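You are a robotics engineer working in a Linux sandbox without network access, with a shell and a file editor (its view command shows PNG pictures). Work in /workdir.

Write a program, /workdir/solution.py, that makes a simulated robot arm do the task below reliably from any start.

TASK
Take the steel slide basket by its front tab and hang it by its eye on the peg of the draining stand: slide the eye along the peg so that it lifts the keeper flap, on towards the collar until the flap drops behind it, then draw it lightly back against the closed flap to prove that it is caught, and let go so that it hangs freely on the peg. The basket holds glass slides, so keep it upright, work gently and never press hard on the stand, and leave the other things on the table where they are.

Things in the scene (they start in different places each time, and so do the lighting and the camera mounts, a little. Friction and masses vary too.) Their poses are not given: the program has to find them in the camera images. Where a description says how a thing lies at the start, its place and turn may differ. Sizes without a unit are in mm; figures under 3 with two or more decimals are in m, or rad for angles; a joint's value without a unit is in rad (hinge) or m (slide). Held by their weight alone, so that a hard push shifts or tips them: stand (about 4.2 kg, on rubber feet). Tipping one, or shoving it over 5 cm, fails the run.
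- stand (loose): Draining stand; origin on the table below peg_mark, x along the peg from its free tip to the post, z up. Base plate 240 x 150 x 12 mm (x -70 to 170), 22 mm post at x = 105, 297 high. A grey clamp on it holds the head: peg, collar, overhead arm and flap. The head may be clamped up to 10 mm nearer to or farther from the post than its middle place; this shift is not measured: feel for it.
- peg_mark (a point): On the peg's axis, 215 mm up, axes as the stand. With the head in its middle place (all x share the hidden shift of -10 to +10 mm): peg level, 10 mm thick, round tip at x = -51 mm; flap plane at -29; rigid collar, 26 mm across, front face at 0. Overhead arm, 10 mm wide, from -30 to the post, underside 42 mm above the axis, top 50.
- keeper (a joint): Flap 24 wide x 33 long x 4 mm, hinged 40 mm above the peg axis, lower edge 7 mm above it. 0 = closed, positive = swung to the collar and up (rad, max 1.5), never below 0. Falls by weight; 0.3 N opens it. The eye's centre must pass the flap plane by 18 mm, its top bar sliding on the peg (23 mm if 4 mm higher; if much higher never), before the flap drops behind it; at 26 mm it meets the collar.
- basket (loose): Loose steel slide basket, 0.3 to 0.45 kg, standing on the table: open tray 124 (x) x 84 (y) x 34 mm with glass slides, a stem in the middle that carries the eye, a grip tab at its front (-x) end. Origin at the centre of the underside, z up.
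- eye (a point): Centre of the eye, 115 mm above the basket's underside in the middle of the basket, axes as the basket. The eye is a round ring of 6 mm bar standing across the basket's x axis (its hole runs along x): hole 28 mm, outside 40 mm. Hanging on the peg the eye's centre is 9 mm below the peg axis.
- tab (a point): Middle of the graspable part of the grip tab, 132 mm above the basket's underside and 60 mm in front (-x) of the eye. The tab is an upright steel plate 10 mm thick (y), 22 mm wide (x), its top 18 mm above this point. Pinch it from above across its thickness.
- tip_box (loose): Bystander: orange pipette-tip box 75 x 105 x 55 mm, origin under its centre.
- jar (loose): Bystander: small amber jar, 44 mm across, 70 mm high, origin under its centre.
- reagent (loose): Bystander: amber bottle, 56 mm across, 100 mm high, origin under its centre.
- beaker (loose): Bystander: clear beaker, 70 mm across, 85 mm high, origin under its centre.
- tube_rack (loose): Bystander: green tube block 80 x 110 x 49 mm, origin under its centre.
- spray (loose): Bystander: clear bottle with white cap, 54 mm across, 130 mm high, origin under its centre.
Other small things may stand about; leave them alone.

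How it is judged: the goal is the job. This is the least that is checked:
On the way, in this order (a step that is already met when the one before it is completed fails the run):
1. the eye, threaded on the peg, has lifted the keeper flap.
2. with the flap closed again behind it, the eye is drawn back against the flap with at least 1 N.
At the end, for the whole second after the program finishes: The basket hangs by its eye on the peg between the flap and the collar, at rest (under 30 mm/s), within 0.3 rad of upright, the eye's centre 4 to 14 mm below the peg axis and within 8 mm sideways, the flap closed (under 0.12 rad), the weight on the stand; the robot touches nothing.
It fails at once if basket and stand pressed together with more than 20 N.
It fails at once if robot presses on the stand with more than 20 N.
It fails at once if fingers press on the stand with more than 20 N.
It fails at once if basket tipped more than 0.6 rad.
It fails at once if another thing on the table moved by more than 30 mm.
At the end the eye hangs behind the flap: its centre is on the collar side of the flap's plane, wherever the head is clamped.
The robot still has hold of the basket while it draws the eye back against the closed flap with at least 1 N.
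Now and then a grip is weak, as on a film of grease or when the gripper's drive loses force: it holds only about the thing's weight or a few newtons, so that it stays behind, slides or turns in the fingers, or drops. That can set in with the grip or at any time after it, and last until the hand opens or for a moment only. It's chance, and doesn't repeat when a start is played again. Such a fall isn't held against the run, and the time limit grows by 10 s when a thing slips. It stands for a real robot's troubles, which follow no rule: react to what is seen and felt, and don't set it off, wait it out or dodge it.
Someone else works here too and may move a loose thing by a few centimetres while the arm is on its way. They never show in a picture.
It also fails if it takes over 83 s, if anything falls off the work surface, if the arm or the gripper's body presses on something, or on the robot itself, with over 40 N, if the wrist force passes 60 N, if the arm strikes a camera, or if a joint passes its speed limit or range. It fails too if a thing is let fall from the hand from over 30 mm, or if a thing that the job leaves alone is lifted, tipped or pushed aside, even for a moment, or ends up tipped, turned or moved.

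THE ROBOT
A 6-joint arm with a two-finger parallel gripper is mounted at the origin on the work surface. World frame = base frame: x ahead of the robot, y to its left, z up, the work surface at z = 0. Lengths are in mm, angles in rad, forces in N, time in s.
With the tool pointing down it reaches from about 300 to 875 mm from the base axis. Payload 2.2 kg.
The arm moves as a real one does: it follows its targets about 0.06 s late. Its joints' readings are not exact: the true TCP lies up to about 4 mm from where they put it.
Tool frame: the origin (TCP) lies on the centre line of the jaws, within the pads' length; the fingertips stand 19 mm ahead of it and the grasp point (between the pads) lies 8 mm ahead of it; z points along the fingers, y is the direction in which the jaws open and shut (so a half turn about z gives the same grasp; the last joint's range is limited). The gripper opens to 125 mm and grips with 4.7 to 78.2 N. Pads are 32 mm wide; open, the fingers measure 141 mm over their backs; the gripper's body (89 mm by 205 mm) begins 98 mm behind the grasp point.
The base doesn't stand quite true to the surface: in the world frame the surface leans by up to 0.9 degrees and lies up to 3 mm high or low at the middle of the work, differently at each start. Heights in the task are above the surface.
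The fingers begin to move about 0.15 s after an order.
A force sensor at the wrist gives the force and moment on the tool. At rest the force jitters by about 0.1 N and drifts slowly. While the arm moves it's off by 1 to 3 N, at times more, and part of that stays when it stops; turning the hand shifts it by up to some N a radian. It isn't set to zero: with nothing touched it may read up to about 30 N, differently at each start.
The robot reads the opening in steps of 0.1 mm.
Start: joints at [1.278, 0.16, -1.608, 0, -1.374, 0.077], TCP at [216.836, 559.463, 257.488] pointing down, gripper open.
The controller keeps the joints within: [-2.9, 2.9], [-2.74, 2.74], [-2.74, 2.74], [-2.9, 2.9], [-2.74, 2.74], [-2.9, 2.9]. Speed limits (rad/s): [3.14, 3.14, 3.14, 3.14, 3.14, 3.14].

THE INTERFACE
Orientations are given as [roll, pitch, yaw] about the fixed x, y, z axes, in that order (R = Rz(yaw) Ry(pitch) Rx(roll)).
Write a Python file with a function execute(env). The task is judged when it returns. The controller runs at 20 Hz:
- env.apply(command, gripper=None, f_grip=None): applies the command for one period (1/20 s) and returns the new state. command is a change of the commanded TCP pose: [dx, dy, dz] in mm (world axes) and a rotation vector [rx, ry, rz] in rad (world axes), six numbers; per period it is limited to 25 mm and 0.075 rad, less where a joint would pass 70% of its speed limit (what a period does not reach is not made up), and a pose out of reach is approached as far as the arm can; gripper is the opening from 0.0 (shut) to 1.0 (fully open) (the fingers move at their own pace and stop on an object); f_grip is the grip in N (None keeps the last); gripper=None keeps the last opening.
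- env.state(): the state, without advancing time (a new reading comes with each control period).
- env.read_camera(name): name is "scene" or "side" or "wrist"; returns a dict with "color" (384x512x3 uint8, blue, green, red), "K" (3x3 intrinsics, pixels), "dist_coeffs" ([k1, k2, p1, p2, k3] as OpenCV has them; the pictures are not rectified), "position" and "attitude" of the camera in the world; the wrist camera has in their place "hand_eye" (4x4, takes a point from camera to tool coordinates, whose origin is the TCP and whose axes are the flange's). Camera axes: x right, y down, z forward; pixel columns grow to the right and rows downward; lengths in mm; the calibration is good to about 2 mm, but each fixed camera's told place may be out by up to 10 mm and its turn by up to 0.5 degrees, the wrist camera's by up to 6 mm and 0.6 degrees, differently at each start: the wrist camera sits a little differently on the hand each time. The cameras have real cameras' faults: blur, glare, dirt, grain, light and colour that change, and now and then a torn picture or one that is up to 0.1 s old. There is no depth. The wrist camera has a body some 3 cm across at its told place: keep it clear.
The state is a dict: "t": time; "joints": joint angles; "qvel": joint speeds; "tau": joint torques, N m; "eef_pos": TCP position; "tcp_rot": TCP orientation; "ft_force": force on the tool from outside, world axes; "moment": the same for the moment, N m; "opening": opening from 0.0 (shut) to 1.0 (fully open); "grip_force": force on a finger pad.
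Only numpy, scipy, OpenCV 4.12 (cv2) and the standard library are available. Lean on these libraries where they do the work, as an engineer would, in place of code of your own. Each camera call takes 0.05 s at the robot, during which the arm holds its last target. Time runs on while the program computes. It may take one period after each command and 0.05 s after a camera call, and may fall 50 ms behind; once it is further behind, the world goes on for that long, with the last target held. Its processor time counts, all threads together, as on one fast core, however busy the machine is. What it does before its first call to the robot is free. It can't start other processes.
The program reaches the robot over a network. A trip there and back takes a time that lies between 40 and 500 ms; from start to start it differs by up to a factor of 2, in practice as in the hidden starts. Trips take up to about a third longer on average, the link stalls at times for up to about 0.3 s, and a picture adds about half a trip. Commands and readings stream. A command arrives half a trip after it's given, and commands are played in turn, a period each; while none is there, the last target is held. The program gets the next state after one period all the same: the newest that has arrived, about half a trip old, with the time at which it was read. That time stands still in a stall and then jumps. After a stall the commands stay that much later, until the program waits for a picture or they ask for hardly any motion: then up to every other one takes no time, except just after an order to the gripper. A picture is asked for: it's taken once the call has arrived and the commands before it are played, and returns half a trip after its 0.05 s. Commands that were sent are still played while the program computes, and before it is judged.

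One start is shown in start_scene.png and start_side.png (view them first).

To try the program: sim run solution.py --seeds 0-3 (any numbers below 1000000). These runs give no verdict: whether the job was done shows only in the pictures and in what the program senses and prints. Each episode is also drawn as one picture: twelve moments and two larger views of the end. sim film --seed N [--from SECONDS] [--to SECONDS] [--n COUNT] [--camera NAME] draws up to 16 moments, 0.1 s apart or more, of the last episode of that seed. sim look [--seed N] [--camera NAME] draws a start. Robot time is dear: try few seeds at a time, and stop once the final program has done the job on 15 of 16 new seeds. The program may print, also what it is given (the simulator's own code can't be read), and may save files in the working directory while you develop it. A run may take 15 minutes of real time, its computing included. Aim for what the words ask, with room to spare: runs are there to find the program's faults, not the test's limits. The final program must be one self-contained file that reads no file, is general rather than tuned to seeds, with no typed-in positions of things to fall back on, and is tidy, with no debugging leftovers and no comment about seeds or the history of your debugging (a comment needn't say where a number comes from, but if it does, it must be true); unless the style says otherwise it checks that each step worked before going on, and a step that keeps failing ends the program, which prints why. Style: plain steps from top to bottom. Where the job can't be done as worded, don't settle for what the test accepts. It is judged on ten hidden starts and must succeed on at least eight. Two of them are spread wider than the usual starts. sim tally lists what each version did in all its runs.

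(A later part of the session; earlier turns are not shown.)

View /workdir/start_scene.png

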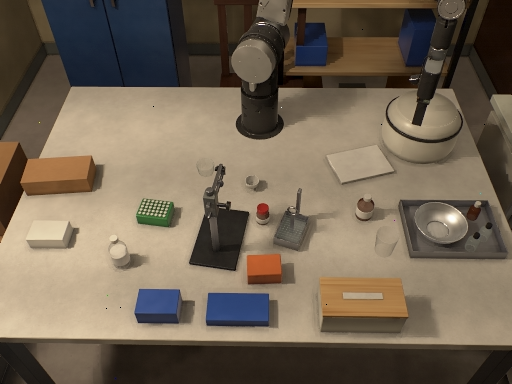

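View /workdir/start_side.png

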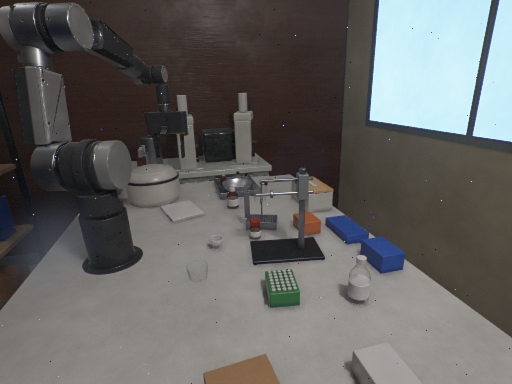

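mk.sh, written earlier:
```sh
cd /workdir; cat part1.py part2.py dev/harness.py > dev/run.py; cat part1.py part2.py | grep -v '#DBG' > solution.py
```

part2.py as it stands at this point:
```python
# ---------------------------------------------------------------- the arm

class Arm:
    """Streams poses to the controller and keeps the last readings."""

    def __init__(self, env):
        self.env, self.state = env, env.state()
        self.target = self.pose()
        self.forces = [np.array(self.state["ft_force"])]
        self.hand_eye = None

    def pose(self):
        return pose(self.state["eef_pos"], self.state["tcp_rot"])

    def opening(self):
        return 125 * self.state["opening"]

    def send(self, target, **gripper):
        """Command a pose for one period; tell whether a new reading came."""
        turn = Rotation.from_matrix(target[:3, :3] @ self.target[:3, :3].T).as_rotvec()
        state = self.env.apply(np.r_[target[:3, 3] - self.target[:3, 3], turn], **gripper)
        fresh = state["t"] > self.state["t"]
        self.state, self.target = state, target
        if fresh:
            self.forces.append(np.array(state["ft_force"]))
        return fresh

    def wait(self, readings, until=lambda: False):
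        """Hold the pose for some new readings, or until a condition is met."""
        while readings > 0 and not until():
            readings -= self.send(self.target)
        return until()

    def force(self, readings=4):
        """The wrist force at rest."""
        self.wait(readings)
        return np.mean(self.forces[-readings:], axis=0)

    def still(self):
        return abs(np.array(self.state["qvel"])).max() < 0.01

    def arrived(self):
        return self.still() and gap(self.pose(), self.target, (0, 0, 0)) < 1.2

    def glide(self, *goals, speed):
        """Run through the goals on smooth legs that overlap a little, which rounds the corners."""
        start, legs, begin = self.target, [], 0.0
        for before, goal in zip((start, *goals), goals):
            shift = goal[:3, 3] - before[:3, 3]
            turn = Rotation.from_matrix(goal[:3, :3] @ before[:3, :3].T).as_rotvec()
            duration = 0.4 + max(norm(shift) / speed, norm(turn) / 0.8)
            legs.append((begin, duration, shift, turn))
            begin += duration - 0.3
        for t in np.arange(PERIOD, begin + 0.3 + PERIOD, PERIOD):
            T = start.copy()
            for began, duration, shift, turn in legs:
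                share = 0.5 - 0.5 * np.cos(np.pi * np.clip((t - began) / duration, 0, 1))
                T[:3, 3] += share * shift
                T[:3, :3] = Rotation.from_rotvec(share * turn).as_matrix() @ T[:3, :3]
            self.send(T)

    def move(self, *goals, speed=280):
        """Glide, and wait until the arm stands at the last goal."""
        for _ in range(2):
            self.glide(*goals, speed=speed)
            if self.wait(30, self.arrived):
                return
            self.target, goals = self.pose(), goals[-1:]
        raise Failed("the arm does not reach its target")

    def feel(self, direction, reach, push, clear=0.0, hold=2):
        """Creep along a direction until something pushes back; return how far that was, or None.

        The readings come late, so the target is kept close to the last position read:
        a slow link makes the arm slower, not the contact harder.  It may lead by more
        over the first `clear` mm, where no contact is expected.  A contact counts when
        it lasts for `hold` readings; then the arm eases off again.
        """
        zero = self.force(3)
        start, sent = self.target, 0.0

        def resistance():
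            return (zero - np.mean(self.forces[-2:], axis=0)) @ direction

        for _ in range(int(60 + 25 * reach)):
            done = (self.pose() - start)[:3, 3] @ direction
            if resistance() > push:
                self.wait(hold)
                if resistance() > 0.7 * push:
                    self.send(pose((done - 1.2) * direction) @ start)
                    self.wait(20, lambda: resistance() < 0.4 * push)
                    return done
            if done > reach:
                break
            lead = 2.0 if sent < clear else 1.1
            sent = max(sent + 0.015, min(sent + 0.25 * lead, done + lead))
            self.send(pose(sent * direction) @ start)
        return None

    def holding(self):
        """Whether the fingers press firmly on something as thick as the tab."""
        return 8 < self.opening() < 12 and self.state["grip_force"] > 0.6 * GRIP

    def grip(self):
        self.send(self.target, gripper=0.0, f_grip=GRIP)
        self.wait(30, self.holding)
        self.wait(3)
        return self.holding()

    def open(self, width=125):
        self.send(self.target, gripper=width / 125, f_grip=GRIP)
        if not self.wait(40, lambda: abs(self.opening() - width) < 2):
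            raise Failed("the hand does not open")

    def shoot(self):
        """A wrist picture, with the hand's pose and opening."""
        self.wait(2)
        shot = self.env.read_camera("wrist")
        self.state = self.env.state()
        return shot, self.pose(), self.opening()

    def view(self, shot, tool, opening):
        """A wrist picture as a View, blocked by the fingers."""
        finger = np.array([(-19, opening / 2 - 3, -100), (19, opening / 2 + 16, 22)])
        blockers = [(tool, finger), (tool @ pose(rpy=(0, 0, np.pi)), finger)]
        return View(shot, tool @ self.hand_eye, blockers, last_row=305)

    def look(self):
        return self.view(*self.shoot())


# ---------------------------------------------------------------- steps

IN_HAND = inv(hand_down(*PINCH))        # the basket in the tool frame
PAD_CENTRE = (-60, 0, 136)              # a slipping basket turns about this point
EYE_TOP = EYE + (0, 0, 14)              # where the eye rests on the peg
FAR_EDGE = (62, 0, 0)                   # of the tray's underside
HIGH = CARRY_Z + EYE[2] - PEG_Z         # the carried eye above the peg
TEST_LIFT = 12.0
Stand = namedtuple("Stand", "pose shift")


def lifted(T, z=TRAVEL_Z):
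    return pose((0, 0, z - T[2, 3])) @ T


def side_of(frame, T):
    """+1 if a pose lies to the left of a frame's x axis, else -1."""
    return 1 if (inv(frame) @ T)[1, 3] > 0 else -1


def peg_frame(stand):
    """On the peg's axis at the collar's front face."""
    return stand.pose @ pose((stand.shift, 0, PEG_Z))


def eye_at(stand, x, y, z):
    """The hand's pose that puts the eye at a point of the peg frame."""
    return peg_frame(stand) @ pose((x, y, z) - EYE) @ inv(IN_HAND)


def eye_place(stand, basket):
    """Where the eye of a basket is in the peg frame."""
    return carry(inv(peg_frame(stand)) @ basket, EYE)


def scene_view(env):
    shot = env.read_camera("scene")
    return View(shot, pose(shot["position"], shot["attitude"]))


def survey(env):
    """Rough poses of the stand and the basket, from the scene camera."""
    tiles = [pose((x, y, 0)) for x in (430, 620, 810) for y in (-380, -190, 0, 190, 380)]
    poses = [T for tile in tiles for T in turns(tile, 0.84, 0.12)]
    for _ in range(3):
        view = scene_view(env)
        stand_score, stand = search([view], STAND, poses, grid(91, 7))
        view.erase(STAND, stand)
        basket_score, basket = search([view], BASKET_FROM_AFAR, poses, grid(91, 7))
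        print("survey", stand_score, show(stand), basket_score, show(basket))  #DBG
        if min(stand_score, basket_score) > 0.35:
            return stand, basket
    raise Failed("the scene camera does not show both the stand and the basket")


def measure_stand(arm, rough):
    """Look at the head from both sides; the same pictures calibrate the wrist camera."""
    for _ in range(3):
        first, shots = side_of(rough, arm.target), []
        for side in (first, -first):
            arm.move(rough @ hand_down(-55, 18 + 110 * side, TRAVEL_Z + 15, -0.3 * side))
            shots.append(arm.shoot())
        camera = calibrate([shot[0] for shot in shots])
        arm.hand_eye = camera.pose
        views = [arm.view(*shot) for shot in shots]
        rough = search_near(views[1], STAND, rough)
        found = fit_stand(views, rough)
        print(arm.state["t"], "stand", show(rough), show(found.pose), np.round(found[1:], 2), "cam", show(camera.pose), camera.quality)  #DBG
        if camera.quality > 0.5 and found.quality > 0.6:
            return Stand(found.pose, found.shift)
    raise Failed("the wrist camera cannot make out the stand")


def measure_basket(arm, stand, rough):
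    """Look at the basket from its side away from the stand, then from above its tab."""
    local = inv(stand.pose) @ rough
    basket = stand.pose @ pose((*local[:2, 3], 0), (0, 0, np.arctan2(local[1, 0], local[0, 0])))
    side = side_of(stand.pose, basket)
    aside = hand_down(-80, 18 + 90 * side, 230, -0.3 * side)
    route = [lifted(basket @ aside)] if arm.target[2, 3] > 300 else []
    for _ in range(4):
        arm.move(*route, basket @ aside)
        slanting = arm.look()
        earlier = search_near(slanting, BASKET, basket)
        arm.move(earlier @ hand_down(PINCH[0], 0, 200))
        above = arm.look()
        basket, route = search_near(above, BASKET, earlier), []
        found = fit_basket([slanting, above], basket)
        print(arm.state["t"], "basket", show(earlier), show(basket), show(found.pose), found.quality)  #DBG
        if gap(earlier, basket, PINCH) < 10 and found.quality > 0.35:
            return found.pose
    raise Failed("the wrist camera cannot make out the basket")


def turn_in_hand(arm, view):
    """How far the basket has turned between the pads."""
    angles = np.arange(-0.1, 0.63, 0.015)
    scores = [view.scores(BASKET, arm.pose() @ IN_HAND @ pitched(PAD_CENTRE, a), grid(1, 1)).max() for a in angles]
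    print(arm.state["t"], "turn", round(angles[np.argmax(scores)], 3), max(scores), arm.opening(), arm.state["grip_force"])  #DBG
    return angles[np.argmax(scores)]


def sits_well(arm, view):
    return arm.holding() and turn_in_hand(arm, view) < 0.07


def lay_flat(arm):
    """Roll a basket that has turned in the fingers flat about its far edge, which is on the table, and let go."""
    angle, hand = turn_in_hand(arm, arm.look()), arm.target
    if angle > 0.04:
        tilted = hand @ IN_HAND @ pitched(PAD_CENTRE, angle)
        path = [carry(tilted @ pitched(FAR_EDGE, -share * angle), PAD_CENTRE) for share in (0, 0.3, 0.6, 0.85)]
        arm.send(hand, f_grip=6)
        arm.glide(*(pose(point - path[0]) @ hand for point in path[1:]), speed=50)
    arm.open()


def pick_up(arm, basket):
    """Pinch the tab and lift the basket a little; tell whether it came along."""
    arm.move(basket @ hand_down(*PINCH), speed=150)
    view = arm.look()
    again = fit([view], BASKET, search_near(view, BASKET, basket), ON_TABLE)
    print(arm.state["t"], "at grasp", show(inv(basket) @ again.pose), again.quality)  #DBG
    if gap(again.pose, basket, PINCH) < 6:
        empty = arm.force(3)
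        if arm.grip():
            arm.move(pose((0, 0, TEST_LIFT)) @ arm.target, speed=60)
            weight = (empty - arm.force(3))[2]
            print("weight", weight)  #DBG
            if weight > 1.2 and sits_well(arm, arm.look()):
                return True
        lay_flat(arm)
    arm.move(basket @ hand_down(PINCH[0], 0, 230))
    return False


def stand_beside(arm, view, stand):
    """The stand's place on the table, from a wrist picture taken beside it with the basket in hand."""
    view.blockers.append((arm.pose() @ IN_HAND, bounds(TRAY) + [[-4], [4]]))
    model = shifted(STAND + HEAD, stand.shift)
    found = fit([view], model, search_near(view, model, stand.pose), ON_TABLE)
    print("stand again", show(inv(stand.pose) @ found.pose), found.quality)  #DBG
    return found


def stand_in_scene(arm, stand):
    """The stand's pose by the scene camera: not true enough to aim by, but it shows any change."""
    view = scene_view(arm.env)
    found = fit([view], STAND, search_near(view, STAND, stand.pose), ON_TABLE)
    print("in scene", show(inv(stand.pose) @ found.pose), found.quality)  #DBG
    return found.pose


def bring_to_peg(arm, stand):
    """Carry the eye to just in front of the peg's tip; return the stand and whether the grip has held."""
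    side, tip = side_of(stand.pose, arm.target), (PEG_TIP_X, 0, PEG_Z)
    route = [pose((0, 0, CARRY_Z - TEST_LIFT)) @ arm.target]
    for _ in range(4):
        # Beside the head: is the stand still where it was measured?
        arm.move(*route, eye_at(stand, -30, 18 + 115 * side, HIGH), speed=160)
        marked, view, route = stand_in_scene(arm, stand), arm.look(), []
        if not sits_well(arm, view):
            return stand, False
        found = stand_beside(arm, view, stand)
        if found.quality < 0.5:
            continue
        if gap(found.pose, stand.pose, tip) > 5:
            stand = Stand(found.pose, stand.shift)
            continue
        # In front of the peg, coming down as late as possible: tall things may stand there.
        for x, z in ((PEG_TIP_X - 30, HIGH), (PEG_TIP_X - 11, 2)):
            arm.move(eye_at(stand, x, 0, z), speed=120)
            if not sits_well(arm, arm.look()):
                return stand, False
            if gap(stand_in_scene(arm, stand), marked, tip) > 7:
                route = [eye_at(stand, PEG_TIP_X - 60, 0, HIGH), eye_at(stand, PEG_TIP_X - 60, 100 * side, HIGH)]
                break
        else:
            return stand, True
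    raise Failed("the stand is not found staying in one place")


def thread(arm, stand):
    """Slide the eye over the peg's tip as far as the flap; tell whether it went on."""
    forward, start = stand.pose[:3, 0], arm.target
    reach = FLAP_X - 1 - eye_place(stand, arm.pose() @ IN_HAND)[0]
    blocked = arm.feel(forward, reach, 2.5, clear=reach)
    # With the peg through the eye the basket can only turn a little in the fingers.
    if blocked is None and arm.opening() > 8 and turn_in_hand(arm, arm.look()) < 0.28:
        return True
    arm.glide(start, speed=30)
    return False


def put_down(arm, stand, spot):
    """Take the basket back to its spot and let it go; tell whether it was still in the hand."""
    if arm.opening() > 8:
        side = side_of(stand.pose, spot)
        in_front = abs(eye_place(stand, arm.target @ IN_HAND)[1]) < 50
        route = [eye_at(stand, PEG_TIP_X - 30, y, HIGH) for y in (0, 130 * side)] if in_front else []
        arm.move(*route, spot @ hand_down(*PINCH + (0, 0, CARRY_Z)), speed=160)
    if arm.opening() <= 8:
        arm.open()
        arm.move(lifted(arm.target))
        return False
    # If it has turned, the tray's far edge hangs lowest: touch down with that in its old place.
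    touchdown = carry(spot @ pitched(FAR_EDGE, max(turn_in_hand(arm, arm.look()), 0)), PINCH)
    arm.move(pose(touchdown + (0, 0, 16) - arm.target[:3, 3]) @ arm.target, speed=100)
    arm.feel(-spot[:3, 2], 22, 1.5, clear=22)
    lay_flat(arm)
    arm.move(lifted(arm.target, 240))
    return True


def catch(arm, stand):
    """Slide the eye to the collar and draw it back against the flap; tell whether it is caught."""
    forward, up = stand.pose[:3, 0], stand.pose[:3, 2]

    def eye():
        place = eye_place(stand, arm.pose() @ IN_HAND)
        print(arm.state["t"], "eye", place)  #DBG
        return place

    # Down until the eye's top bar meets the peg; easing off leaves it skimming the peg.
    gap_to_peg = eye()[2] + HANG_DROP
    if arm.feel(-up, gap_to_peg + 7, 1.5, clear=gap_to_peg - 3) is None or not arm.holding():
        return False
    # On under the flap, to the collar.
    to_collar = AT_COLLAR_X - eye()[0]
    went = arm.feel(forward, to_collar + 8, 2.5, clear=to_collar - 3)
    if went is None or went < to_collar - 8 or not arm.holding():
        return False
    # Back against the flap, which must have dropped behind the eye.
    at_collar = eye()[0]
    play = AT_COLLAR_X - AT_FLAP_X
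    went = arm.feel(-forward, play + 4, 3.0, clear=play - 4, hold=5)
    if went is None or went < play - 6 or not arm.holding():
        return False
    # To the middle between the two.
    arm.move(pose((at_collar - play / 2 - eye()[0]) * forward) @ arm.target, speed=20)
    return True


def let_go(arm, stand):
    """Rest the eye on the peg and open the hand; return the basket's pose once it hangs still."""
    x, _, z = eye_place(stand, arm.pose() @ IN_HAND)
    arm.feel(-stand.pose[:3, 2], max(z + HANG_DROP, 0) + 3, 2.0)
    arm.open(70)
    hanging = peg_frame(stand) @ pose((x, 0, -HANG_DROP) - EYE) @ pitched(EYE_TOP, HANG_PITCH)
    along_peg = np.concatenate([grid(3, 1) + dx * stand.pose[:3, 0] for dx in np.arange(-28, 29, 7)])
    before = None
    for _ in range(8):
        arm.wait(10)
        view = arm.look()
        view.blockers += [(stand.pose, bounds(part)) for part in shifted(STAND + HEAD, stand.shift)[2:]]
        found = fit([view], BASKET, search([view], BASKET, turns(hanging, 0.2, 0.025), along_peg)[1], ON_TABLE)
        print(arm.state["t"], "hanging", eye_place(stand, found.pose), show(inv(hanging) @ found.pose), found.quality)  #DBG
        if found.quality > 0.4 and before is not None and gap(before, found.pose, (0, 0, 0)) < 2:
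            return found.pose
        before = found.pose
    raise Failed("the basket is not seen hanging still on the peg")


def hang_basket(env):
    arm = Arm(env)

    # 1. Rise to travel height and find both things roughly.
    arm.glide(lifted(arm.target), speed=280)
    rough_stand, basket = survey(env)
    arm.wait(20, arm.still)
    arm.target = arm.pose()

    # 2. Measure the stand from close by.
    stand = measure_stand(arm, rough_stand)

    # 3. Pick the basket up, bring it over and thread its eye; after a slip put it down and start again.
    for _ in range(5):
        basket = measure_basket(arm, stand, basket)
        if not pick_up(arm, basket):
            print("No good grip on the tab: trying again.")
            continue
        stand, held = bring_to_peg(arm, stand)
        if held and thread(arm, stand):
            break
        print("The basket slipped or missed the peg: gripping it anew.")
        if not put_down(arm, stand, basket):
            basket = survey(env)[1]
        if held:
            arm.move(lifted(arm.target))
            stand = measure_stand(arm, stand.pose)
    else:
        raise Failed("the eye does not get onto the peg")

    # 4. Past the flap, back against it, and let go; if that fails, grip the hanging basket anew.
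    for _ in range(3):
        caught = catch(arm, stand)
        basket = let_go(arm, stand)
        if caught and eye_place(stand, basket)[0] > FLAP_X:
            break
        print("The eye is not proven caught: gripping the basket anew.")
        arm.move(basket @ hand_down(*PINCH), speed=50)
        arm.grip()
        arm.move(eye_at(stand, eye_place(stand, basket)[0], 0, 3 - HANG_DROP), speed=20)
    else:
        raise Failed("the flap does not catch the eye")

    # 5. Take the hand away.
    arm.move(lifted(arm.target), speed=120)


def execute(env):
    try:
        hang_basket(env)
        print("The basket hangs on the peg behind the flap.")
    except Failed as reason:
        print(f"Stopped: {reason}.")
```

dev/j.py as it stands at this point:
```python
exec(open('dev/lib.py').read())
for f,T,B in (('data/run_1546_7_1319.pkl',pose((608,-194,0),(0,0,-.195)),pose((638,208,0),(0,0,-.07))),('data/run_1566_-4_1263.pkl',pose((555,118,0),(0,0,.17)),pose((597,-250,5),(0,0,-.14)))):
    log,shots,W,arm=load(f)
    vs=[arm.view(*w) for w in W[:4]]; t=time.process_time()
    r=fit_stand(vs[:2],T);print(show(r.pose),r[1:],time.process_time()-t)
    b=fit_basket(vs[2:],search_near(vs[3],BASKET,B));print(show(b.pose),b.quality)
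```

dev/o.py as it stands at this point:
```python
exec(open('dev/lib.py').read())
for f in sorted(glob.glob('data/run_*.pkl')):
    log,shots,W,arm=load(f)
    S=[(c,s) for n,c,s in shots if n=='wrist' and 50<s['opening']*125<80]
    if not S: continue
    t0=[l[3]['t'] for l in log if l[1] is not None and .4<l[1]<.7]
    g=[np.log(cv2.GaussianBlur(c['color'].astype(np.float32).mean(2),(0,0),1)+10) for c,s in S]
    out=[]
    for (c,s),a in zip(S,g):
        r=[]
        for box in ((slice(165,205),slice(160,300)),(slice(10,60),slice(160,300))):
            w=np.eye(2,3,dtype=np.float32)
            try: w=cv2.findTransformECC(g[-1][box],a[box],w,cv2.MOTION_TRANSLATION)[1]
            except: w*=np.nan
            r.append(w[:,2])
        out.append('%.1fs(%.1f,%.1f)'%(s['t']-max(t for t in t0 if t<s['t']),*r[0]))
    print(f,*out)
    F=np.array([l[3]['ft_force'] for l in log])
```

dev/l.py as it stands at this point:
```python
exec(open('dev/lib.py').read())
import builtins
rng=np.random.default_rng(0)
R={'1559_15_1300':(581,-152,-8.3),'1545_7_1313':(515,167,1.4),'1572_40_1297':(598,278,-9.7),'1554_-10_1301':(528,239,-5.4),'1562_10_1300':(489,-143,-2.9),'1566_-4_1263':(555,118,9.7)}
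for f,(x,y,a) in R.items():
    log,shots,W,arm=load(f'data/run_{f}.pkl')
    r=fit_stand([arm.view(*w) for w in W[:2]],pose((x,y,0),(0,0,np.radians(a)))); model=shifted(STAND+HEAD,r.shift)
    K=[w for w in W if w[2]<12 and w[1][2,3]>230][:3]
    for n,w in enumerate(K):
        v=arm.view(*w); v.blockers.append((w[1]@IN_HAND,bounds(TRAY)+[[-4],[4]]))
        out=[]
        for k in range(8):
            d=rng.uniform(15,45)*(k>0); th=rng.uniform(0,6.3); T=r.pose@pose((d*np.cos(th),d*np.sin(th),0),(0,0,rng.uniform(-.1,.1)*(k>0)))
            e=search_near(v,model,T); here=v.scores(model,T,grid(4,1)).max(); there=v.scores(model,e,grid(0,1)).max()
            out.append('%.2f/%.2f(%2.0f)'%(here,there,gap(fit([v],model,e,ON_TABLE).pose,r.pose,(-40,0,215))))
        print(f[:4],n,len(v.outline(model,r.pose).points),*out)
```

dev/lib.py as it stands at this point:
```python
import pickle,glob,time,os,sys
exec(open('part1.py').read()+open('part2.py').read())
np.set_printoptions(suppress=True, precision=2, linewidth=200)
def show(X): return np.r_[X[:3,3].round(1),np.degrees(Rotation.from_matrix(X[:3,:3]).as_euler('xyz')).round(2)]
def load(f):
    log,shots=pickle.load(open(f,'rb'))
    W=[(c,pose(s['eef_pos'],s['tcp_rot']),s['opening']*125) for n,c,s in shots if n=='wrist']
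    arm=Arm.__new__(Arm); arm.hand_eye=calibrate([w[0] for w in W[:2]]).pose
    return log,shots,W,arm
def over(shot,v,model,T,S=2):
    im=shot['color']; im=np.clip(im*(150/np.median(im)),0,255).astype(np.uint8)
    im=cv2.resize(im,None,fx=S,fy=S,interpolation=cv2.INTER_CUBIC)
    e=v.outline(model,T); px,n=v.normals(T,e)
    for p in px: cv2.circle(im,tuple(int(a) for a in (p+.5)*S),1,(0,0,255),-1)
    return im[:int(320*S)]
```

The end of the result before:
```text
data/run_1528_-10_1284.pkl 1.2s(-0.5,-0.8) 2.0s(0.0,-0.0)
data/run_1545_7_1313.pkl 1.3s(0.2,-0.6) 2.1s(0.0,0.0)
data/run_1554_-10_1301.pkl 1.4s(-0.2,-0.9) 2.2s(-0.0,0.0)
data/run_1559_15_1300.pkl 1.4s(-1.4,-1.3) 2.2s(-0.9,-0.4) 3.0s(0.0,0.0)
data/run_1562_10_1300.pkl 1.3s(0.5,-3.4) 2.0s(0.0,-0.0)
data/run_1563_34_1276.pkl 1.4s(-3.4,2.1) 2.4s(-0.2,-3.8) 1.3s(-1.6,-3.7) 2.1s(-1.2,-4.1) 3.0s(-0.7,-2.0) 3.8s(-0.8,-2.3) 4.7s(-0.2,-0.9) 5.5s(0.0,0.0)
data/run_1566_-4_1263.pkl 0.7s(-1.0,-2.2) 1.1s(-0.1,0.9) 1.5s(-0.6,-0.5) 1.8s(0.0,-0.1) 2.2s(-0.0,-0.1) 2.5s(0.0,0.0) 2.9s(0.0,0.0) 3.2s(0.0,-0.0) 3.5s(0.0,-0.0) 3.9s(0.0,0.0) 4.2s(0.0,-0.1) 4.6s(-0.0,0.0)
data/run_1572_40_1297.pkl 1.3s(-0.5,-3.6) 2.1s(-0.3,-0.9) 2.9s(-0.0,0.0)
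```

```bash
cd /workdir; python3 - <<'E'
s=open('part2.py').read()
s=s.replace('''    # To the middle between the two.
    arm.move(pose((at_collar - play / 2 - eye()[0]) * forward) @ arm.target, speed=20)
''','''    # To the middle between the two, tilted as it will hang so that it does not swing when let go.
    tilted = arm.target @ IN_HAND @ pitched(EYE_TOP, HANG_PITCH) @ inv(IN_HAND)
    arm.move(pose((at_collar - play / 2 - eye()[0]) * forward + 0.5 * up) @ tilted, speed=20)
''')
a=s.index("    before = None\n");b=s.index('    raise Failed("the basket is not seen')
s=s[:a]+'''    seen = []
    arm.wait(10)
    for _ in range(16):
        view = arm.look()
        view.blockers += [(stand.pose, bounds(part)) for part in shifted(STAND + HEAD, stand.shift)[2:]]
        guess = seen[-1] if seen else search([view], BASKET, turns(hanging, 0.2, 0.025), along_peg)[1]
        found = fit([view], BASKET, guess, ON_TABLE)
        print(arm.state["t"], "hanging", eye_place(stand, found.pose), found.quality)  #DBG
        seen = seen[-2:] + [found.pose] if found.quality > 0.35 else []
        if len(seen) == 3 and max(gap(T, found.pose, (0, 0, 0)) for T in seen) < 1.5:
            return found.pose
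'''+s[b:]
s=s.replace('''def thread(arm, stand):
    """Slide the eye over the peg's tip as far as the flap; tell whether it went on."""''','''def thread(arm, stand):
    """Slide the eye over the peg's tip as far as the flap; tell whether it went on, else back off."""''')
s=s.replace('''        print("The basket slipped or missed the peg: gripping it anew.")
''','''        missed = held and sits_well(arm, arm.look())
        print("The eye missed the peg: measuring again." if missed else "The basket slipped: gripping it anew.")
''').replace('''        if held:
            arm.move(lifted''','''        if missed:
            arm.move(lifted''')
s=s.replace("touchdown + (0, 0, 16)","touchdown + (0, 0, 13)").replace("arm.feel(-spot[:3, 2], 22, 1.5, clear=22)","arm.feel(-spot[:3, 2], 19, 1.5, clear=19)")
s=s.replace("speed=160","speed=200")
s=s.replace('print("No good grip on the tab: trying again.")','print("The basket was moved, or the grip was weak: trying again.")')
s=s.replace("arm.glide(*(pose(point - path[0]) @ hand for point in path[1:]), speed=50)","arm.glide(*(pose(point - path[0]) @ hand for point in path[1:]), speed=60)")
open('part2.py','w').write(s)
E
sh mk.sh; sim run dev/run.py --seeds 10-15 | grep -v -e 'in scene' -e ' turn ' -e drawn;  python3 dev/o.py
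```

```text
seed 10: ran (45.44 s, 1.57 s of it while the program computed)
  peaks (forces smoothed over 0.04 s; joint_speed as a share of its limit): {'wrist_N': 14.82, 'joint_speed': 0.34}
  printed:
    survey 0.77918106 [ 585. -197.    0.    0.    0.    0.] 0.695547 [648.   204.     0.     0.     0.    -6.88]
    6.6833 stand [ 571.   -208.      0.      0.      0.     -2.86] [ 567.6  -211.      4.9     0.06    0.8    -1.99] [-6.25  0.74] cam [  80.7    21.4  -188.5   -13.92    0.2    90.2 ] 1.0
    12.0583 basket [633.1  189.     4.4   -0.01   0.8   -6.88] [632.1  188.     4.4    0.01   0.8   -5.44] [631.6  188.6    4.5    0.19   0.84  -6.13] 0.6622516556291391
    13.4167 at grasp [-0.1   0.4   0.    0.    0.   -0.09] 0.7337662337662337
    weight 3.5087860068022128
    stand again [-0.3   1.3  -0.    0.    0.    0.58] 0.8125
    26.6833 eye [-29.7    0.01   1.95]
    29.775 eye [-30.21   0.19 -10.72]
    33.875 eye [-2.23  0.3  -9.25]
    37.875 eye [-23.31  -0.33 -10.1 ]
    42.125 hanging [-10.57  -0.52  -8.92] 0.706766917293233
    42.375 hanging [-10.59  -0.5   -8.92] 0.6992481203007519
    42.6167 hanging [-10.26  -0.32  -8.9 ] 0.6917293233082706
    The basket hangs on the peg behind the flap.
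    data/run_1562_19_1291.pkl
seed 11: ran (47.88 s, 1.67 s of it while the program computed)
  peaks (forces smoothed over 0.04 s; joint_speed as a share of its limit): {'wrist_N': 7.44, 'joint_speed': 0.4}
  printed:
    survey 0.7630017 [ 458.   -267.      0.      0.      0.     -6.88] 0.64081 [472.   303.     0.     0.     0.    -6.88]
    6.8 stand [ 456.   -250.      0.      0.      0.     -9.74] [ 455.   -252.9     2.8    -0.48   -0.21  -10.94] [2.73 0.75] cam [  82.     15.8  -187.8   -13.89   -0.19   89.86] 1.0
    12.6333 basket [479.   307.    -2.2   -0.48  -0.21 -11.17] [479.   306.    -2.2   -0.48  -0.21 -11.17] [478.5  305.9   -3.    -0.89   0.05 -11.22] 0.5973154362416108
    14.1333 at grasp [-0.1   0.9   0.    0.    0.    0.15] 0.7077922077922078
    weight 3.2614527339578654
    stand again [ 0.5   1.7   0.   -0.    0.    0.38] 0.9130434782608695
    28.35 eye [-29.56   0.02   1.84]
    31.7083 eye [-30.03   0.3  -12.16]
    36.1583 eye [ -1.16   0.23 -10.8 ]
    40.2083 eye [-22.34   0.01 -11.67]
    44.2583 hanging [-9.98  2.26 -8.96] 0.5185185185185185
    44.5167 hanging [-10.64   2.15  -9.  ] 0.583941605839416
    44.875 hanging [-9.84  1.16 -8.95] 0.7205882352941176
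    The basket hangs on the peg behind the flap.
    data/run_1532_41_1301.pkl
seed 12: ran (41.96 s, 1.57 s of it while the program computed)
  peaks (forces smoothed over 0.04 s; joint_speed as a share of its limit): {'wrist_N': 8.75, 'joint_speed': 0.37}
  printed:
    survey 0.7253079 [536.    77.     0.     0.     0.    -6.88] 0.70860064 [ 507.   -120.      0.      0.      0.    -13.75]
    6.0083 stand [523.    82.     0.     0.     0.    -6.88] [523.8   78.7    7.    -0.44  -0.25  -7.79] [6.98 0.76] cam [  75.5    18.   -181.7   -13.92    0.1    89.93] 0.9479166666666666
    9.65 basket [ 492.   -120.9     8.5    -0.4    -0.31  -15.18] [ 489.   -117.9     8.5    -0.4    -0.31  -15.18] [ 492.2  -120.4     6.     -0.36   -0.24  -16.04] 0.7337662337662337
    10.9583 at grasp [-0.6  3.   0.   0.   0.   3. ] 0.512987012987013
    weight 3.5873020401610485
    stand again [ 0.5  -3.4  -0.   -0.    0.    0.36] 0.7283950617283951
    23.175 eye [-29.2    0.03   1.97]
    26.025 eye [-29.6   -0.28 -10.32]
    30.1667 eye [-2.84 -0.11 -8.92]
    34.2667 eye [-23.9    0.06  -9.64]
    38.5583 hanging [-8.28 -3.21 -9.  ] 0.6590909090909091
    38.8167 hanging [-8.5  -2.65 -9.01] 0.7404580152671756
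    39.0583 hanging [-8.12 -2.47 -8.99] 0.7230769230769231
    The basket hangs on the peg behind the flap.
    data/run_1538_36_1320.pkl
seed 13: ran (54.95 s, 2.16 s of it while the program computed)
  peaks (forces smoothed over 0.04 s; joint_speed as a share of its limit): {'wrist_N': 8.11, 'joint_speed': 0.35}; upsets: ['basket was moved 32 mm at 11.9 s']
  printed:
    survey 0.749654 [543.   127.     0.     0.     0.    -6.88] 0.6747382 [ 606.   -246.      0.      0.      0.     -6.88]
    5.975 stand [536.   124.     0.     0.     0.    -5.44] [537.   121.3    5.2   -0.05   0.19  -5.81] [11.9   0.59] cam [  77.6    14.5  -183.    -13.99   -0.1    89.88] 0.96875
    8.925 stand [541.   118.     0.     0.     0.    -5.44] [539.5  120.9    5.1   -0.09  -0.01  -6.05] [10.21  0.64] cam [  77.6    14.6  -183.    -13.99   -0.1    89.91] 1.0
    13.9833 basket [ 584.   -283.      5.7    -0.09   -0.01  -11.17] [ 584.   -282.      5.7    -0.09   -0.01  -11.17] [ 582.9  -279.9     2.1     0.22    0.34  -11.19] 0.7142857142857143
    15.2667 at grasp [0.6  0.1  0.   0.   0.   0.02] 0.7077922077922078
    weight 0.2982671848497116
    The basket was moved, or the grip was weak: trying again.
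    22.0833 basket [ 582.9  -283.9     5.7    -0.09   -0.02  -12.62] [ 584.9  -281.9     5.7    -0.09   -0.01  -11.19] [ 582.5  -280.      1.9     0.19    0.3   -11.32] 0.7019867549668874
    23.4917 at grasp [-0.    0.3   0.   -0.    0.    0.13] 0.7337662337662337
    weight 3.913112452065059
    stand again [0.6  0.   0.   0.   0.   0.47] 0.7285714285714285
    36.5667 eye [-29.38   0.08   2.  ]
    39.3167 eye [-29.84  -0.09  -8.79]
    43.4667 eye [-3.64 -0.16 -7.73]
    47.5667 eye [-24.68   0.15  -8.35]
    51.675 hanging [-9.77  1.86 -8.92] 0.5481481481481482
    51.9083 hanging [-10.04   2.    -8.93] 0.5401459854014599
    52.1417 hanging [-10.15   0.57  -8.94] 0.6715328467153284
    The basket hangs on the peg behind the flap.
    data/run_1580_15_1294.pkl
seed 14: ran (42.48 s, 1.72 s of it while the program computed)
  peaks (forces smoothed over 0.04 s; joint_speed as a share of its limit): {'wrist_N': 8.86, 'joint_speed': 0.39}
  printed:
    survey 0.74411756 [521.   120.     0.     0.     0.     6.88] 0.66810757 [ 564.   -106.      0.      0.      0.     20.63]
    5.5083 stand [518.   109.     0.     0.     0.     8.31] [517.6  107.2    3.9    0.05   0.07   8.07] [1.89 0.79] cam [  79.8    16.3  -184.6   -13.94    0.12   90.07] 1.0
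    9.3667 basket [ 558.   -112.      3.8     0.06    0.06   20.63] [ 559.   -112.      3.8     0.06    0.06   20.63] [ 558.4  -112.7     3.1    -0.09    0.24   20.18] 0.695364238410596
    10.7167 at grasp [ 0.7  -0.6   0.    0.    0.   -0.05] 0.7727272727272727
    weight 4.055536914891539
    stand again [ 1.   -1.1   0.    0.    0.   -0.26] 0.8285714285714286
    23.4833 eye [-29.52   0.13   1.95]
    26.5583 eye [-29.71  -0.02 -10.92]
    31.0083 eye [-1.86 -0.01 -9.49]
    35.0083 eye [-23.01   0.19 -10.3 ]
    39.0167 hanging [-14.27  -0.25  -9.05] 0.8074074074074075
    39.3417 hanging [-14.25  -0.24  -9.05] 0.7851851851851852
    39.6083 hanging [-13.96  -0.29  -9.03] 0.8208955223880597
    The basket hangs on the peg behind the flap.
    data/run_1554_18_1300.pkl
seed 15: ran (43.36 s, 1.76 s of it while the program computed)
  peaks (forces smoothed over 0.04 s; joint_speed as a share of its limit): {'wrist_N': 5.78, 'joint_speed': 0.37}
  printed:
    survey 0.767852 [ 627.   -169.      0.      0.      0.     -6.88] 0.7459389 [529.    49.     0.     0.     0.   -20.63]
    6.1917 stand [ 613.   -176.      0.      0.      0.     -9.74] [ 612.7  -173.8    -0.7     0.68   -0.05  -10.8 ] [12.53  0.73] cam [  76.6    22.9  -181.8   -13.83    0.16   90.02] 0.9895833333333334
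    11.125 basket [515.    40.     1.6    0.68   0.06 -20.63] [515.    39.     1.6    0.68   0.06 -20.63] [514.6   39.     1.1    0.72   0.48 -21.06] 0.7207792207792207
    12.3833 at grasp [ 0.3   0.5   0.   -0.    0.   -0.13] 0.7077922077922078
    weight 4.272011529539064
    stand again [ 1.2   1.   -0.    0.    0.    0.17] 0.8181818181818182
    24.775 eye [-29.22   0.03   1.94]
    27.4667 eye [-29.83   0.09  -8.75]
    31.7167 eye [-0.91  0.1  -7.67]
    35.3667 eye [-21.89   0.02  -8.28]
    39.5083 hanging [-10.64   0.94  -9.08] 0.5572519083969466
    39.7917 hanging [-10.6    0.47  -9.08] 0.6183206106870229
    40.0083 hanging [-9.24  0.18 -9.  ] 0.6742424242424242
    40.2333 hanging [-8.96  0.36 -8.98] 0.6287878787878788
    40.45 hanging [-10.31   0.46  -9.06] 0.6153846153846154
    The basket hangs on the peg behind the flap.
    data/run_1543_-21_1284.pkl
6 run
data/run_1528_-10_1284.pkl 1.2s(-0.5,-0.8) 2.0s(0.0,-0.0)
data/run_1532_41_1301.pkl 1.2s(-1.3,1.1) 1.5s(0.2,1.0) 1.9s(-0.0,0.0)
data/run_1538_36_1320.pkl 1.3s(0.1,0.6) 1.6s(-0.6,-0.2) 1.8s(0.0,-0.0)
data/run_1543_-21_1284.pkl 1.2s(-1.1,0.1) 1.5s(-0.1,-0.0) 1.7s(-0.8,-0.4) 2.0s(-0.5,-0.5) 2.2s(0.0,0.0)
data/run_1545_7_1313.pkl 1.3s(0.2,-0.6) 2.1s(0.0,0.0)
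data/run_1554_-10_1301.pkl 1.4s(-0.2,-0.9) 2.2s(-0.0,0.0)
data/run_1554_18_1300.pkl 1.3s(0.6,-0.1) 1.6s(0.5,-0.2) 1.9s(-0.0,-0.0)
data/run_1559_15_1300.pkl 1.4s(-1.4,-1.3) 2.2s(-0.9,-0.4) 3.0s(0.0,0.0)
data/run_1562_10_1300.pkl 1.3s(0.5,-3.4) 2.0s(0.0,-0.0)
data/run_1562_19_1291.pkl 1.2s(-0.7,0.1) 1.5s(-0.6,0.1) 1.7s(-0.0,0.0)
data/run_1563_34_1276.pkl 1.4s(-3.4,2.1) 2.4s(-0.2,-3.8) 1.3s(-1.6,-3.7) 2.1s(-1.2,-4.1) 3.0s(-0.7,-2.0) 3.8s(-0.8,-2.3) 4.7s(-0.2,-0.9) 5.5s(0.0,0.0)
data/run_1566_-4_1263.pkl 0.7s(-1.0,-2.2) 1.1s(-0.1,0.9) 1.5s(-0.6,-0.5) 1.8s(0.0,-0.1) 2.2s(-0.0,-0.1) 2.5s(0.0,0.0) 2.9s(0.0,0.0) 3.2s(0.0,-0.0) 3.5s(0.0,-0.0) 3.9s(0.0,0.0) 4.2s(0.0,-0.1) 4.6s(-0.0,0.0)
data/run_1572_40_1297.pkl 1.3s(-0.5,-3.6) 2.1s(-0.3,-0.9) 2.9s(-0.0,0.0)
data/run_1580_15_1294.pkl 1.3s(-2.7,0.4) 1.5s(-1.7,0.7) 1.7s(-0.0,-0.0)
```

```bash
cd /workdir; cat > dev/p.py <<'E'
exec(open('dev/lib.py').read())
for f in sorted(glob.glob('data/run_*.pkl')):
    log,shots=pickle.load(open(f,'rb'))
    F=np.array([l[3]['ft_force'] for l in log]);t=np.array([l[3]['t'] for l in log]);d=norm(F-F[25:35].mean(0),axis=1);k=d.argmax();print(f,round(t[k],1),round(d[k],1),F[k]-F[25:35].mean(0))
log,shots=pickle.load(open('data/run_1562_19_1291.pkl','rb'))
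F=np.array([l[3]['ft_force'] for l in log]);k=norm(F-F[25:35].mean(0),axis=1).argmax()
for c,g,ff,s in log[k-12:k+12]: print(round(s['t'],2),c[:3],g,s['eef_pos'],round(s['opening']*125,1),s['ft_force']-F[25:35].mean(0))
rows=[]
for f,T in(('1538_36_1320',pose((523,82,0),(0,0,-.12))),('1580_15_1294',pose((536,124,0),(0,0,-.095))),('1543_-21_1284',pose((613,-176,0),(0,0,-.17)))):
    log,shots,W,arm=load(f'data/run_{f}.pkl'); vs=[arm.view(*w) for w in W[:2]]; r=fit_stand(vs,T)
    rows.append(np.hstack([over(W[i][0],vs[i],shifted(STAND+HEAD,r.shift),r.pose,3)[:600,300:1250] for i in(0,1)]))
cv2.imwrite('m.png',np.vstack(rows))
E
python3 dev/p.py
```

View /workdir/m.png

```text
data/run_1528_-10_1284.pkl 60.3 7.7 [ 5.   -1.55 -5.58]
data/run_1532_41_1301.pkl 39.4 7.4 [ 4.63 -0.9  -5.68]
data/run_1538_36_1320.pkl 3.0 8.9 [-6.19  6.4   0.38]
data/run_1543_-21_1284.pkl 35.0 6.4 [ 4.   -1.37 -4.87]
data/run_1545_7_1313.pkl 34.3 8.6 [ 5.92 -0.38 -6.17]
data/run_1546_7_1319.pkl 9.7 8.7 [ 0.64 -8.52  1.63]
data/run_1554_-10_1301.pkl 15.5 10.3 [-2.73  2.06 -9.73]
data/run_1554_18_1300.pkl 34.3 9.3 [ 6.2  -0.58 -6.95]
data/run_1559_15_1300.pkl 42.5 8.7 [ 5.48 -1.29 -6.6 ]
data/run_1562_10_1300.pkl 19.9 15.3 [-1.81 -4.36 14.59]
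data/run_1562_19_1291.pkl 5.8 17.3 [ 0.69 17.09 -2.86]
data/run_1563_34_1276.pkl 47.8 8.3 [ 4.59 -0.58 -6.9 ]
data/run_1566_-4_1263.pkl 15.8 9.6 [-0.4  -7.87 -5.45]
data/run_1572_40_1297.pkl 36.1 7.3 [ 4.48 -0.82 -5.69]
data/run_1580_15_1294.pkl 11.0 9.4 [ 0.32 -8.95 -2.81]
data/run_1586_20_1269.pkl 60.4 8.1 [ 0.83 -0.1  -8.1 ]
5.18 [  0.   -11.05   0.  ] None [530.24 -87.31 359.18] 125.0 [-0.84  1.67 -0.34]
5.22 [  0.  -12.2   0. ] None [530.25 -94.92 359.43] 125.0 [-0.32  0.45  0.26]
5.28 [  0.   -13.15   0.  ] None [ 530.03 -107.56  360.13] 125.0 [-0.7  -0.97 -0.41]
5.33 [  0.   -13.86   0.  ] None [ 529.96 -116.95  360.91] 125.0 [ 0.93 -1.4   0.72]
5.38 [  0.   -14.33   0.  ] None [ 530.61 -127.33  361.09] 125.0 [ 0.86  3.34 -0.3 ]
5.43 [  0.   -14.55   0.  ] None [ 531.14 -144.06  361.37] 125.0 [ 0.4  -0.38 -1.25]
5.47 [  0.   -14.51   0.  ] None [ 530.86 -156.4   361.47] 125.0 [ 0.1  -1.12 -0.17]
5.53 [  0.   -14.22   0.  ] None [ 530.83 -171.15  361.53] 125.0 [0.29 0.69 0.24]
5.54 [  0.   -13.68   0.  ] None [ 530.82 -176.2   361.52] 125.0 [ 0.45  0.03 -0.31]
5.54 [  0.  -12.9   0. ] None [ 530.82 -176.2   361.52] 125.0 [ 0.45  0.03 -0.31]
5.67 [  0.   -11.89   0.  ] None [ 530.47 -218.85  359.56] 125.0 [  2.21 -13.12   1.59]
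5.73 [  0.   -10.68   0.  ] None [ 527.8  -220.8   356.47] 125.0 [-2.85 -5.1  -3.18]
5.78 [ 0.   -9.28  0.  ] None [ 530.07 -210.5   359.03] 125.0 [ 0.69 17.09 -2.86]
5.83 [ 0.   -7.71  0.  ] None [ 532.56 -216.62  363.06] 125.0 [2.7  9.4  3.52]
5.88 [ 0.   -6.01  0.  ] None [ 531.22 -240.96  362.87] 125.0 [-1.   -5.45  1.39]
5.92 [ 0.   -4.21  0.  ] None [ 530.31 -252.08  360.62] 125.0 [-1.   -3.    0.56]
5.98 [ 0.   -2.33  0.  ] None [ 530.51 -263.7   358.68] 125.0 [-0.2   0.79  0.28]
6.03 [ 0.   -0.49  0.  ] None [ 530.   -274.01  357.91] 125.0 [ 0.2  -1.13  0.98]
6.08 [0. 0. 0.] None [ 529.67 -280.96  357.45] 125.0 [-1.   -2.02  0.62]
6.12 [0. 0. 0.] None [ 529.69 -286.88  357.05] 125.0 [-0.68 -2.48 -0.46]
6.18 [0. 0. 0.] None [ 529.66 -291.37  356.7 ] 125.0 [-0.47 -3.32 -0.32]
6.22 [0. 0. 0.] None [ 529.47 -292.65  356.66] 125.0 [-0.61 -2.63 -0.41]
6.28 [0. 0. 0.] None [ 529.55 -291.48  357.45] 125.0 [-0.13 -1.71 -0.92]
6.33 [0. 0. 0.] None [ 530.28 -289.78  358.92] 125.0 [0.72 0.81 0.03]
```

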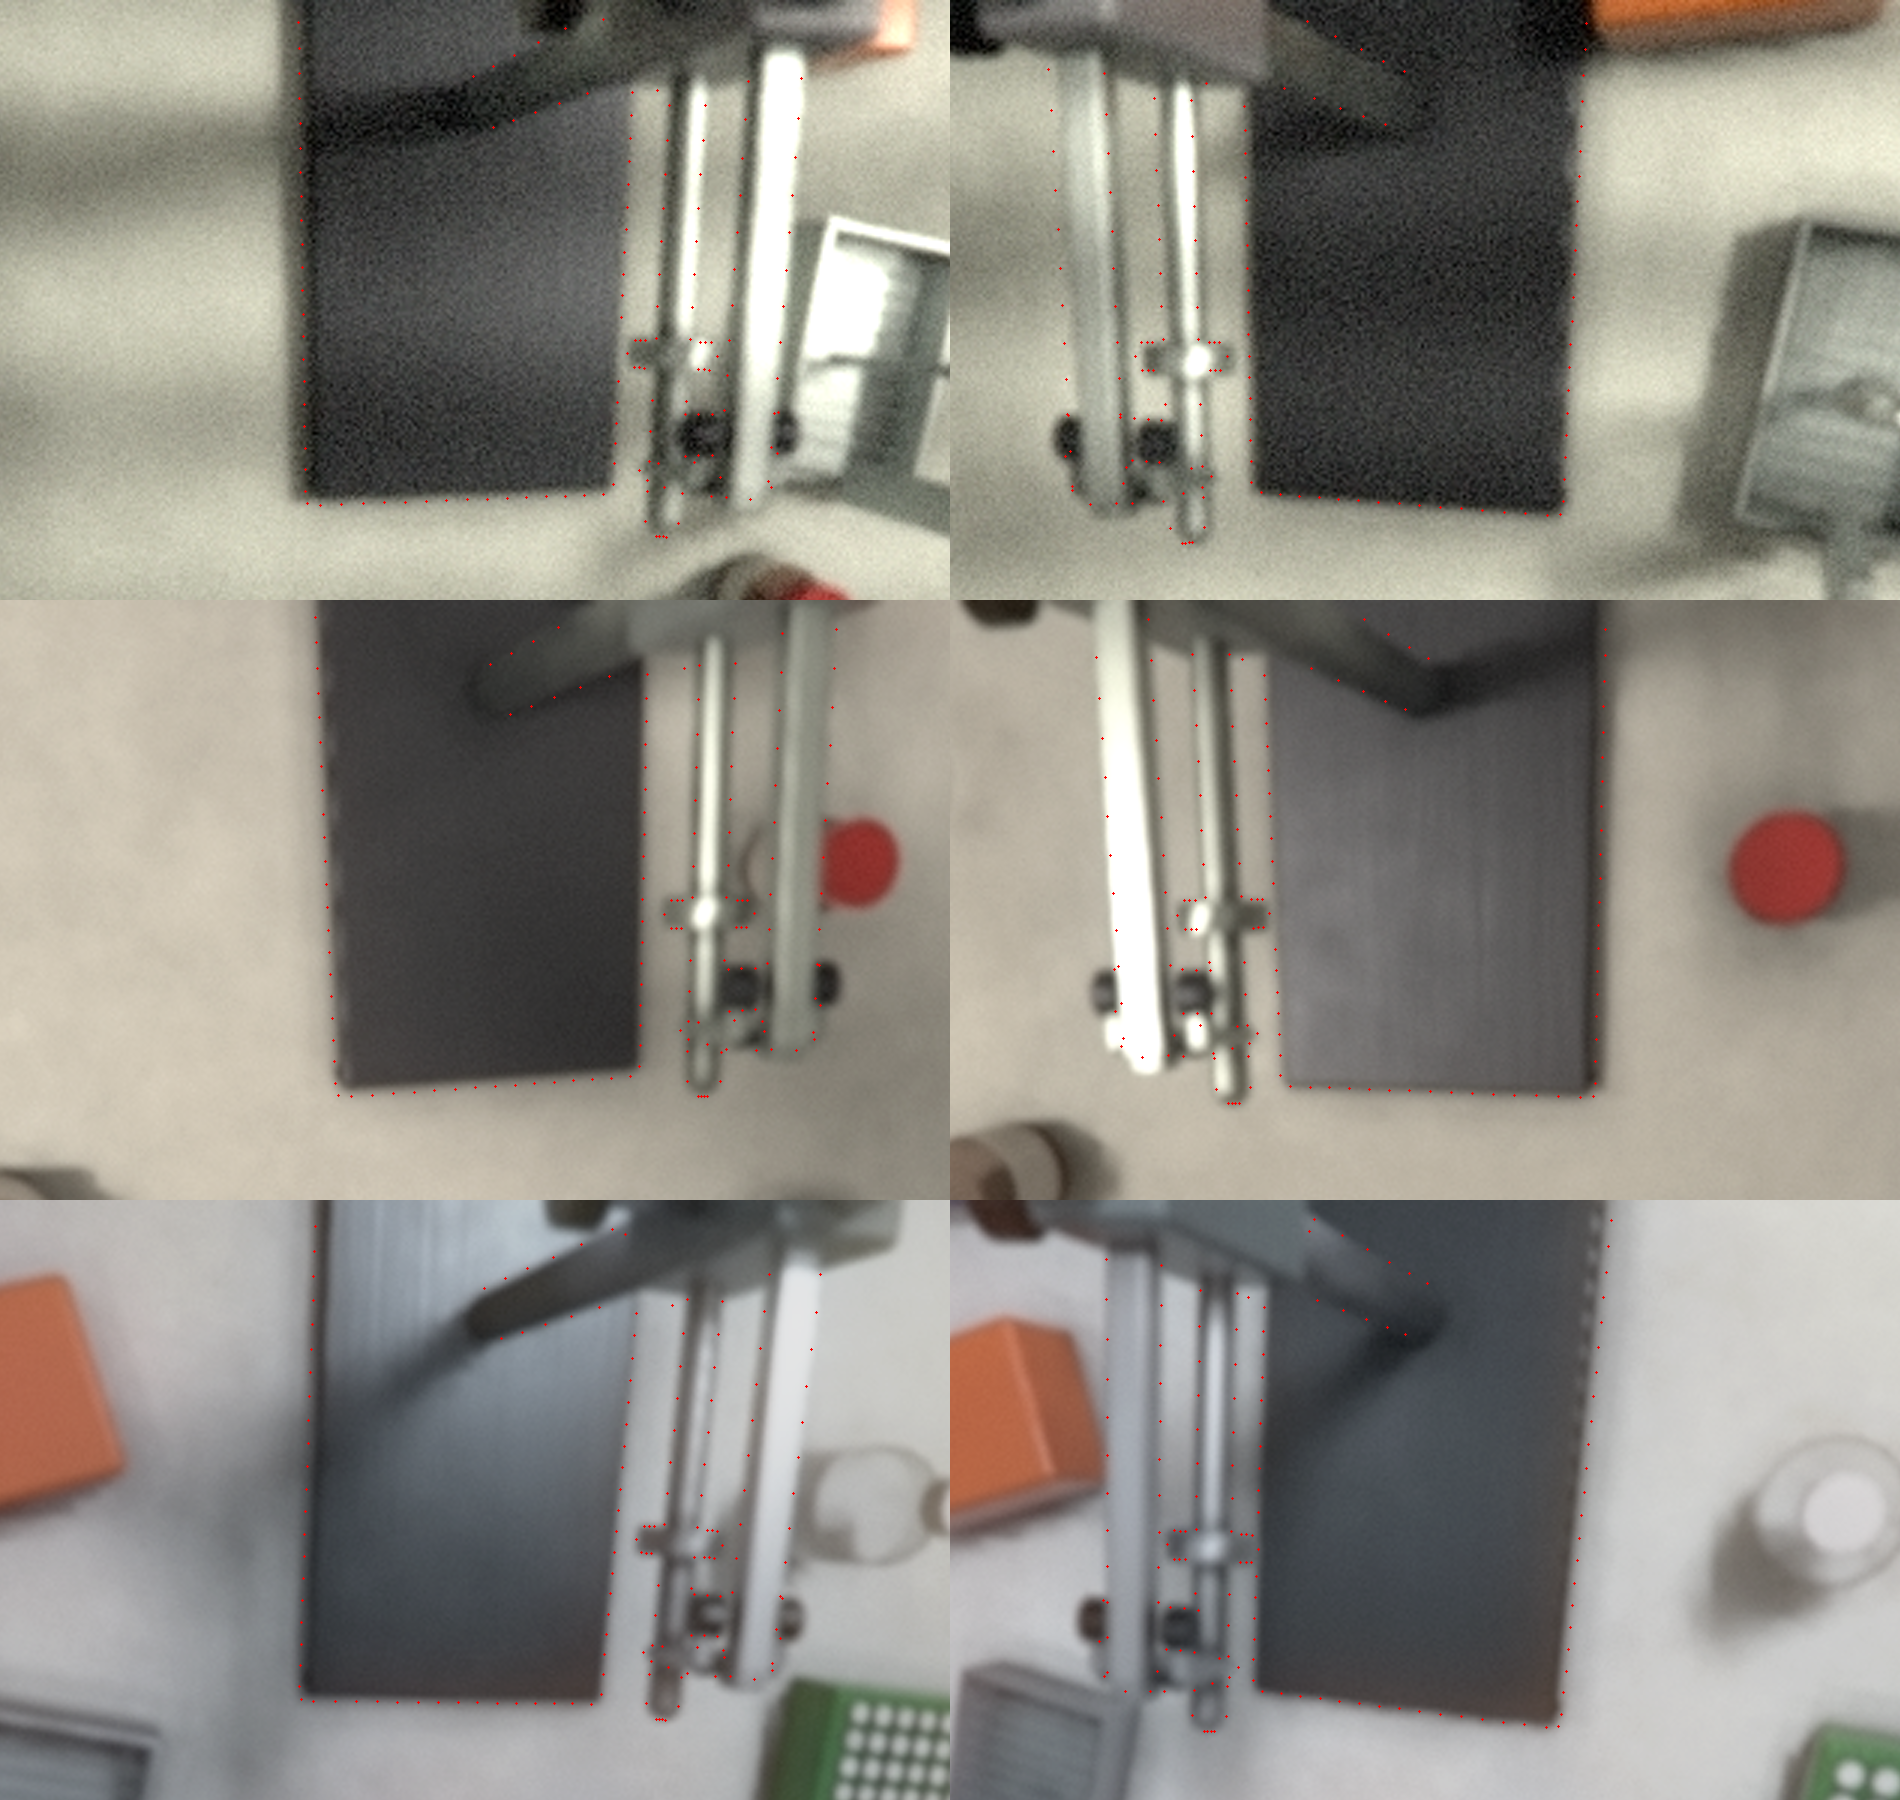

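```bash
cd /workdir; cat > dev/q.py <<'E'
src=open('dev/lib.py').read().replace("open('part1.py').read()","open('part1.py').read().replace('slope if dark_inside else abs(slope)','slope if dark_inside else np.maximum(slope,-PW*slope)')")
PW=1.
exec(src)
res={}
for f in sorted(glob.glob('data/run_*.pkl')):
    PW=1.
    log,shots,W,arm=load(f)
    Hs=[w for w in W if 50<w[2]<80]
    if not Hs: continue
    rough=pose(carry(W[0][1],(0,0,0))*[1,1,0]/2+carry(W[1][1],(0,0,0))*[1,1,0]/2,(0,0,np.arctan2(W[0][1][1,0],W[0][1][0,0])))@pose((55,-18,0))
    vs=[arm.view(*w) for w in W[:2]]; rough=search_near(vs[1],STAND,rough); r0=fit_stand(vs,rough); st=Stand(r0.pose,r0.shift)
    ys=[]
    for w in Hs[-2:]:
        v=arm.view(*w); v.blockers+=[(st.pose,bounds(p)) for p in shifted(STAND+HEAD,st.shift)[2:]]
        h=peg_frame(st)@pose((-12,0,-9)-EYE)@pitched(EYE_TOP,HANG_PITCH)
        b=fit([v],BASKET,search([v],BASKET,turns(h,.1,.0125),grid(8,1))[1],ON_TABLE).pose; ys.append(carry(b,EYE))
    E=np.mean(ys,0); out=[]
    for PW in(1.,.5,.25,0.01):
        r=fit_stand(vs,rough); s=Stand(r.pose,r.shift); e=carry(inv(peg_frame(s)),E); out.append([e[1],e[2]+9,r.quality]); res.setdefault(PW,[]).append(out[-1])
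    print(f[9:20],*np.array(out))
for k,v in res.items(): print(k,np.mean(v,0),np.std(v,0),np.min(v,0))
E
OMP_NUM_THREADS=1 python3 dev/q.py
```

```text
1528_-10_12 [ 2.41 -0.02  0.76] [ 2.42 -0.11  0.81] [ 2.43 -0.12  0.82] [ 2.43 -0.16  0.8 ]
1532_41_130 [1.44 0.03 0.75] [ 1.49 -0.03  0.75] [ 1.48 -0.11  0.75] [ 1.48 -0.16  0.73]
1538_36_132 [-2.31  0.    0.77] [-1.45  1.5   0.74] [-1.36  1.73  0.79] [-1.34  1.8   0.69]
1543_-21_12 [ 0.54 -0.01  0.72] [ 0.54 -0.18  0.74] [ 0.53 -0.21  0.77] [ 0.45 -0.42  0.68]
1545_7_1313 [1.11 0.02 0.7 ] [ 1.13 -0.07  0.71] [ 1.11 -0.07  0.71] [ 1.11 -0.07  0.69]
1554_-10_13 [ 1.74 -0.04  0.71] [ 1.75 -0.07  0.68] [ 1.73 -0.11  0.66] [ 1.65 -0.19  0.65]
1554_18_130 [-0.29 -0.02  0.78] [-0.26 -0.05  0.76] [-0.25 -0.14  0.76] [-0.25 -0.27  0.72]
1559_15_130 [ 0.53 -0.01  0.75] [0.39 0.05 0.7 ] [0.38 0.09 0.66] [ 0.36 -0.02  0.58]
1562_10_130 [ 0.34 -0.11  0.78] [ 0.32 -0.17  0.76] [ 0.28 -0.38  0.75] [ 0.23 -0.72  0.7 ]
1562_19_129 [-0.46  0.11  0.74] [-0.4   0.08  0.73] [-0.4   0.07  0.72] [-0.41  0.    0.7 ]
1563_34_127 [0.94 0.12 0.63] [0.9  0.02 0.63] [ 0.87 -0.    0.61] [ 0.84 -0.11  0.57]
1566_-4_126 [ 0.57 -0.07  0.78] [ 0.6  -0.31  0.77] [ 0.65 -0.52  0.75] [ 0.66 -0.87  0.74]
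1572_40_129 [1.09 0.11 0.75] [1.11 0.07 0.73] [1.09 0.06 0.73] [ 1.11 -0.01  0.69]
1580_15_129 [1.16 0.06 0.6 ] [0.71 0.94 0.6 ] [0.75 0.8  0.59] [0.79 0.91 0.58]
1.0 [0.63 0.01 0.73] [1.09 0.07 0.05] [-2.31 -0.11  0.6 ]
0.5 [0.66 0.12 0.72] [0.93 0.47 0.05] [-1.45 -0.31  0.6 ]
0.25 [0.66 0.08 0.72] [0.91 0.54 0.06] [-1.36 -0.52  0.59]
0.01 [ 0.65 -0.02  0.68] [0.91 0.64 0.06] [-1.34 -0.87  0.57]
```

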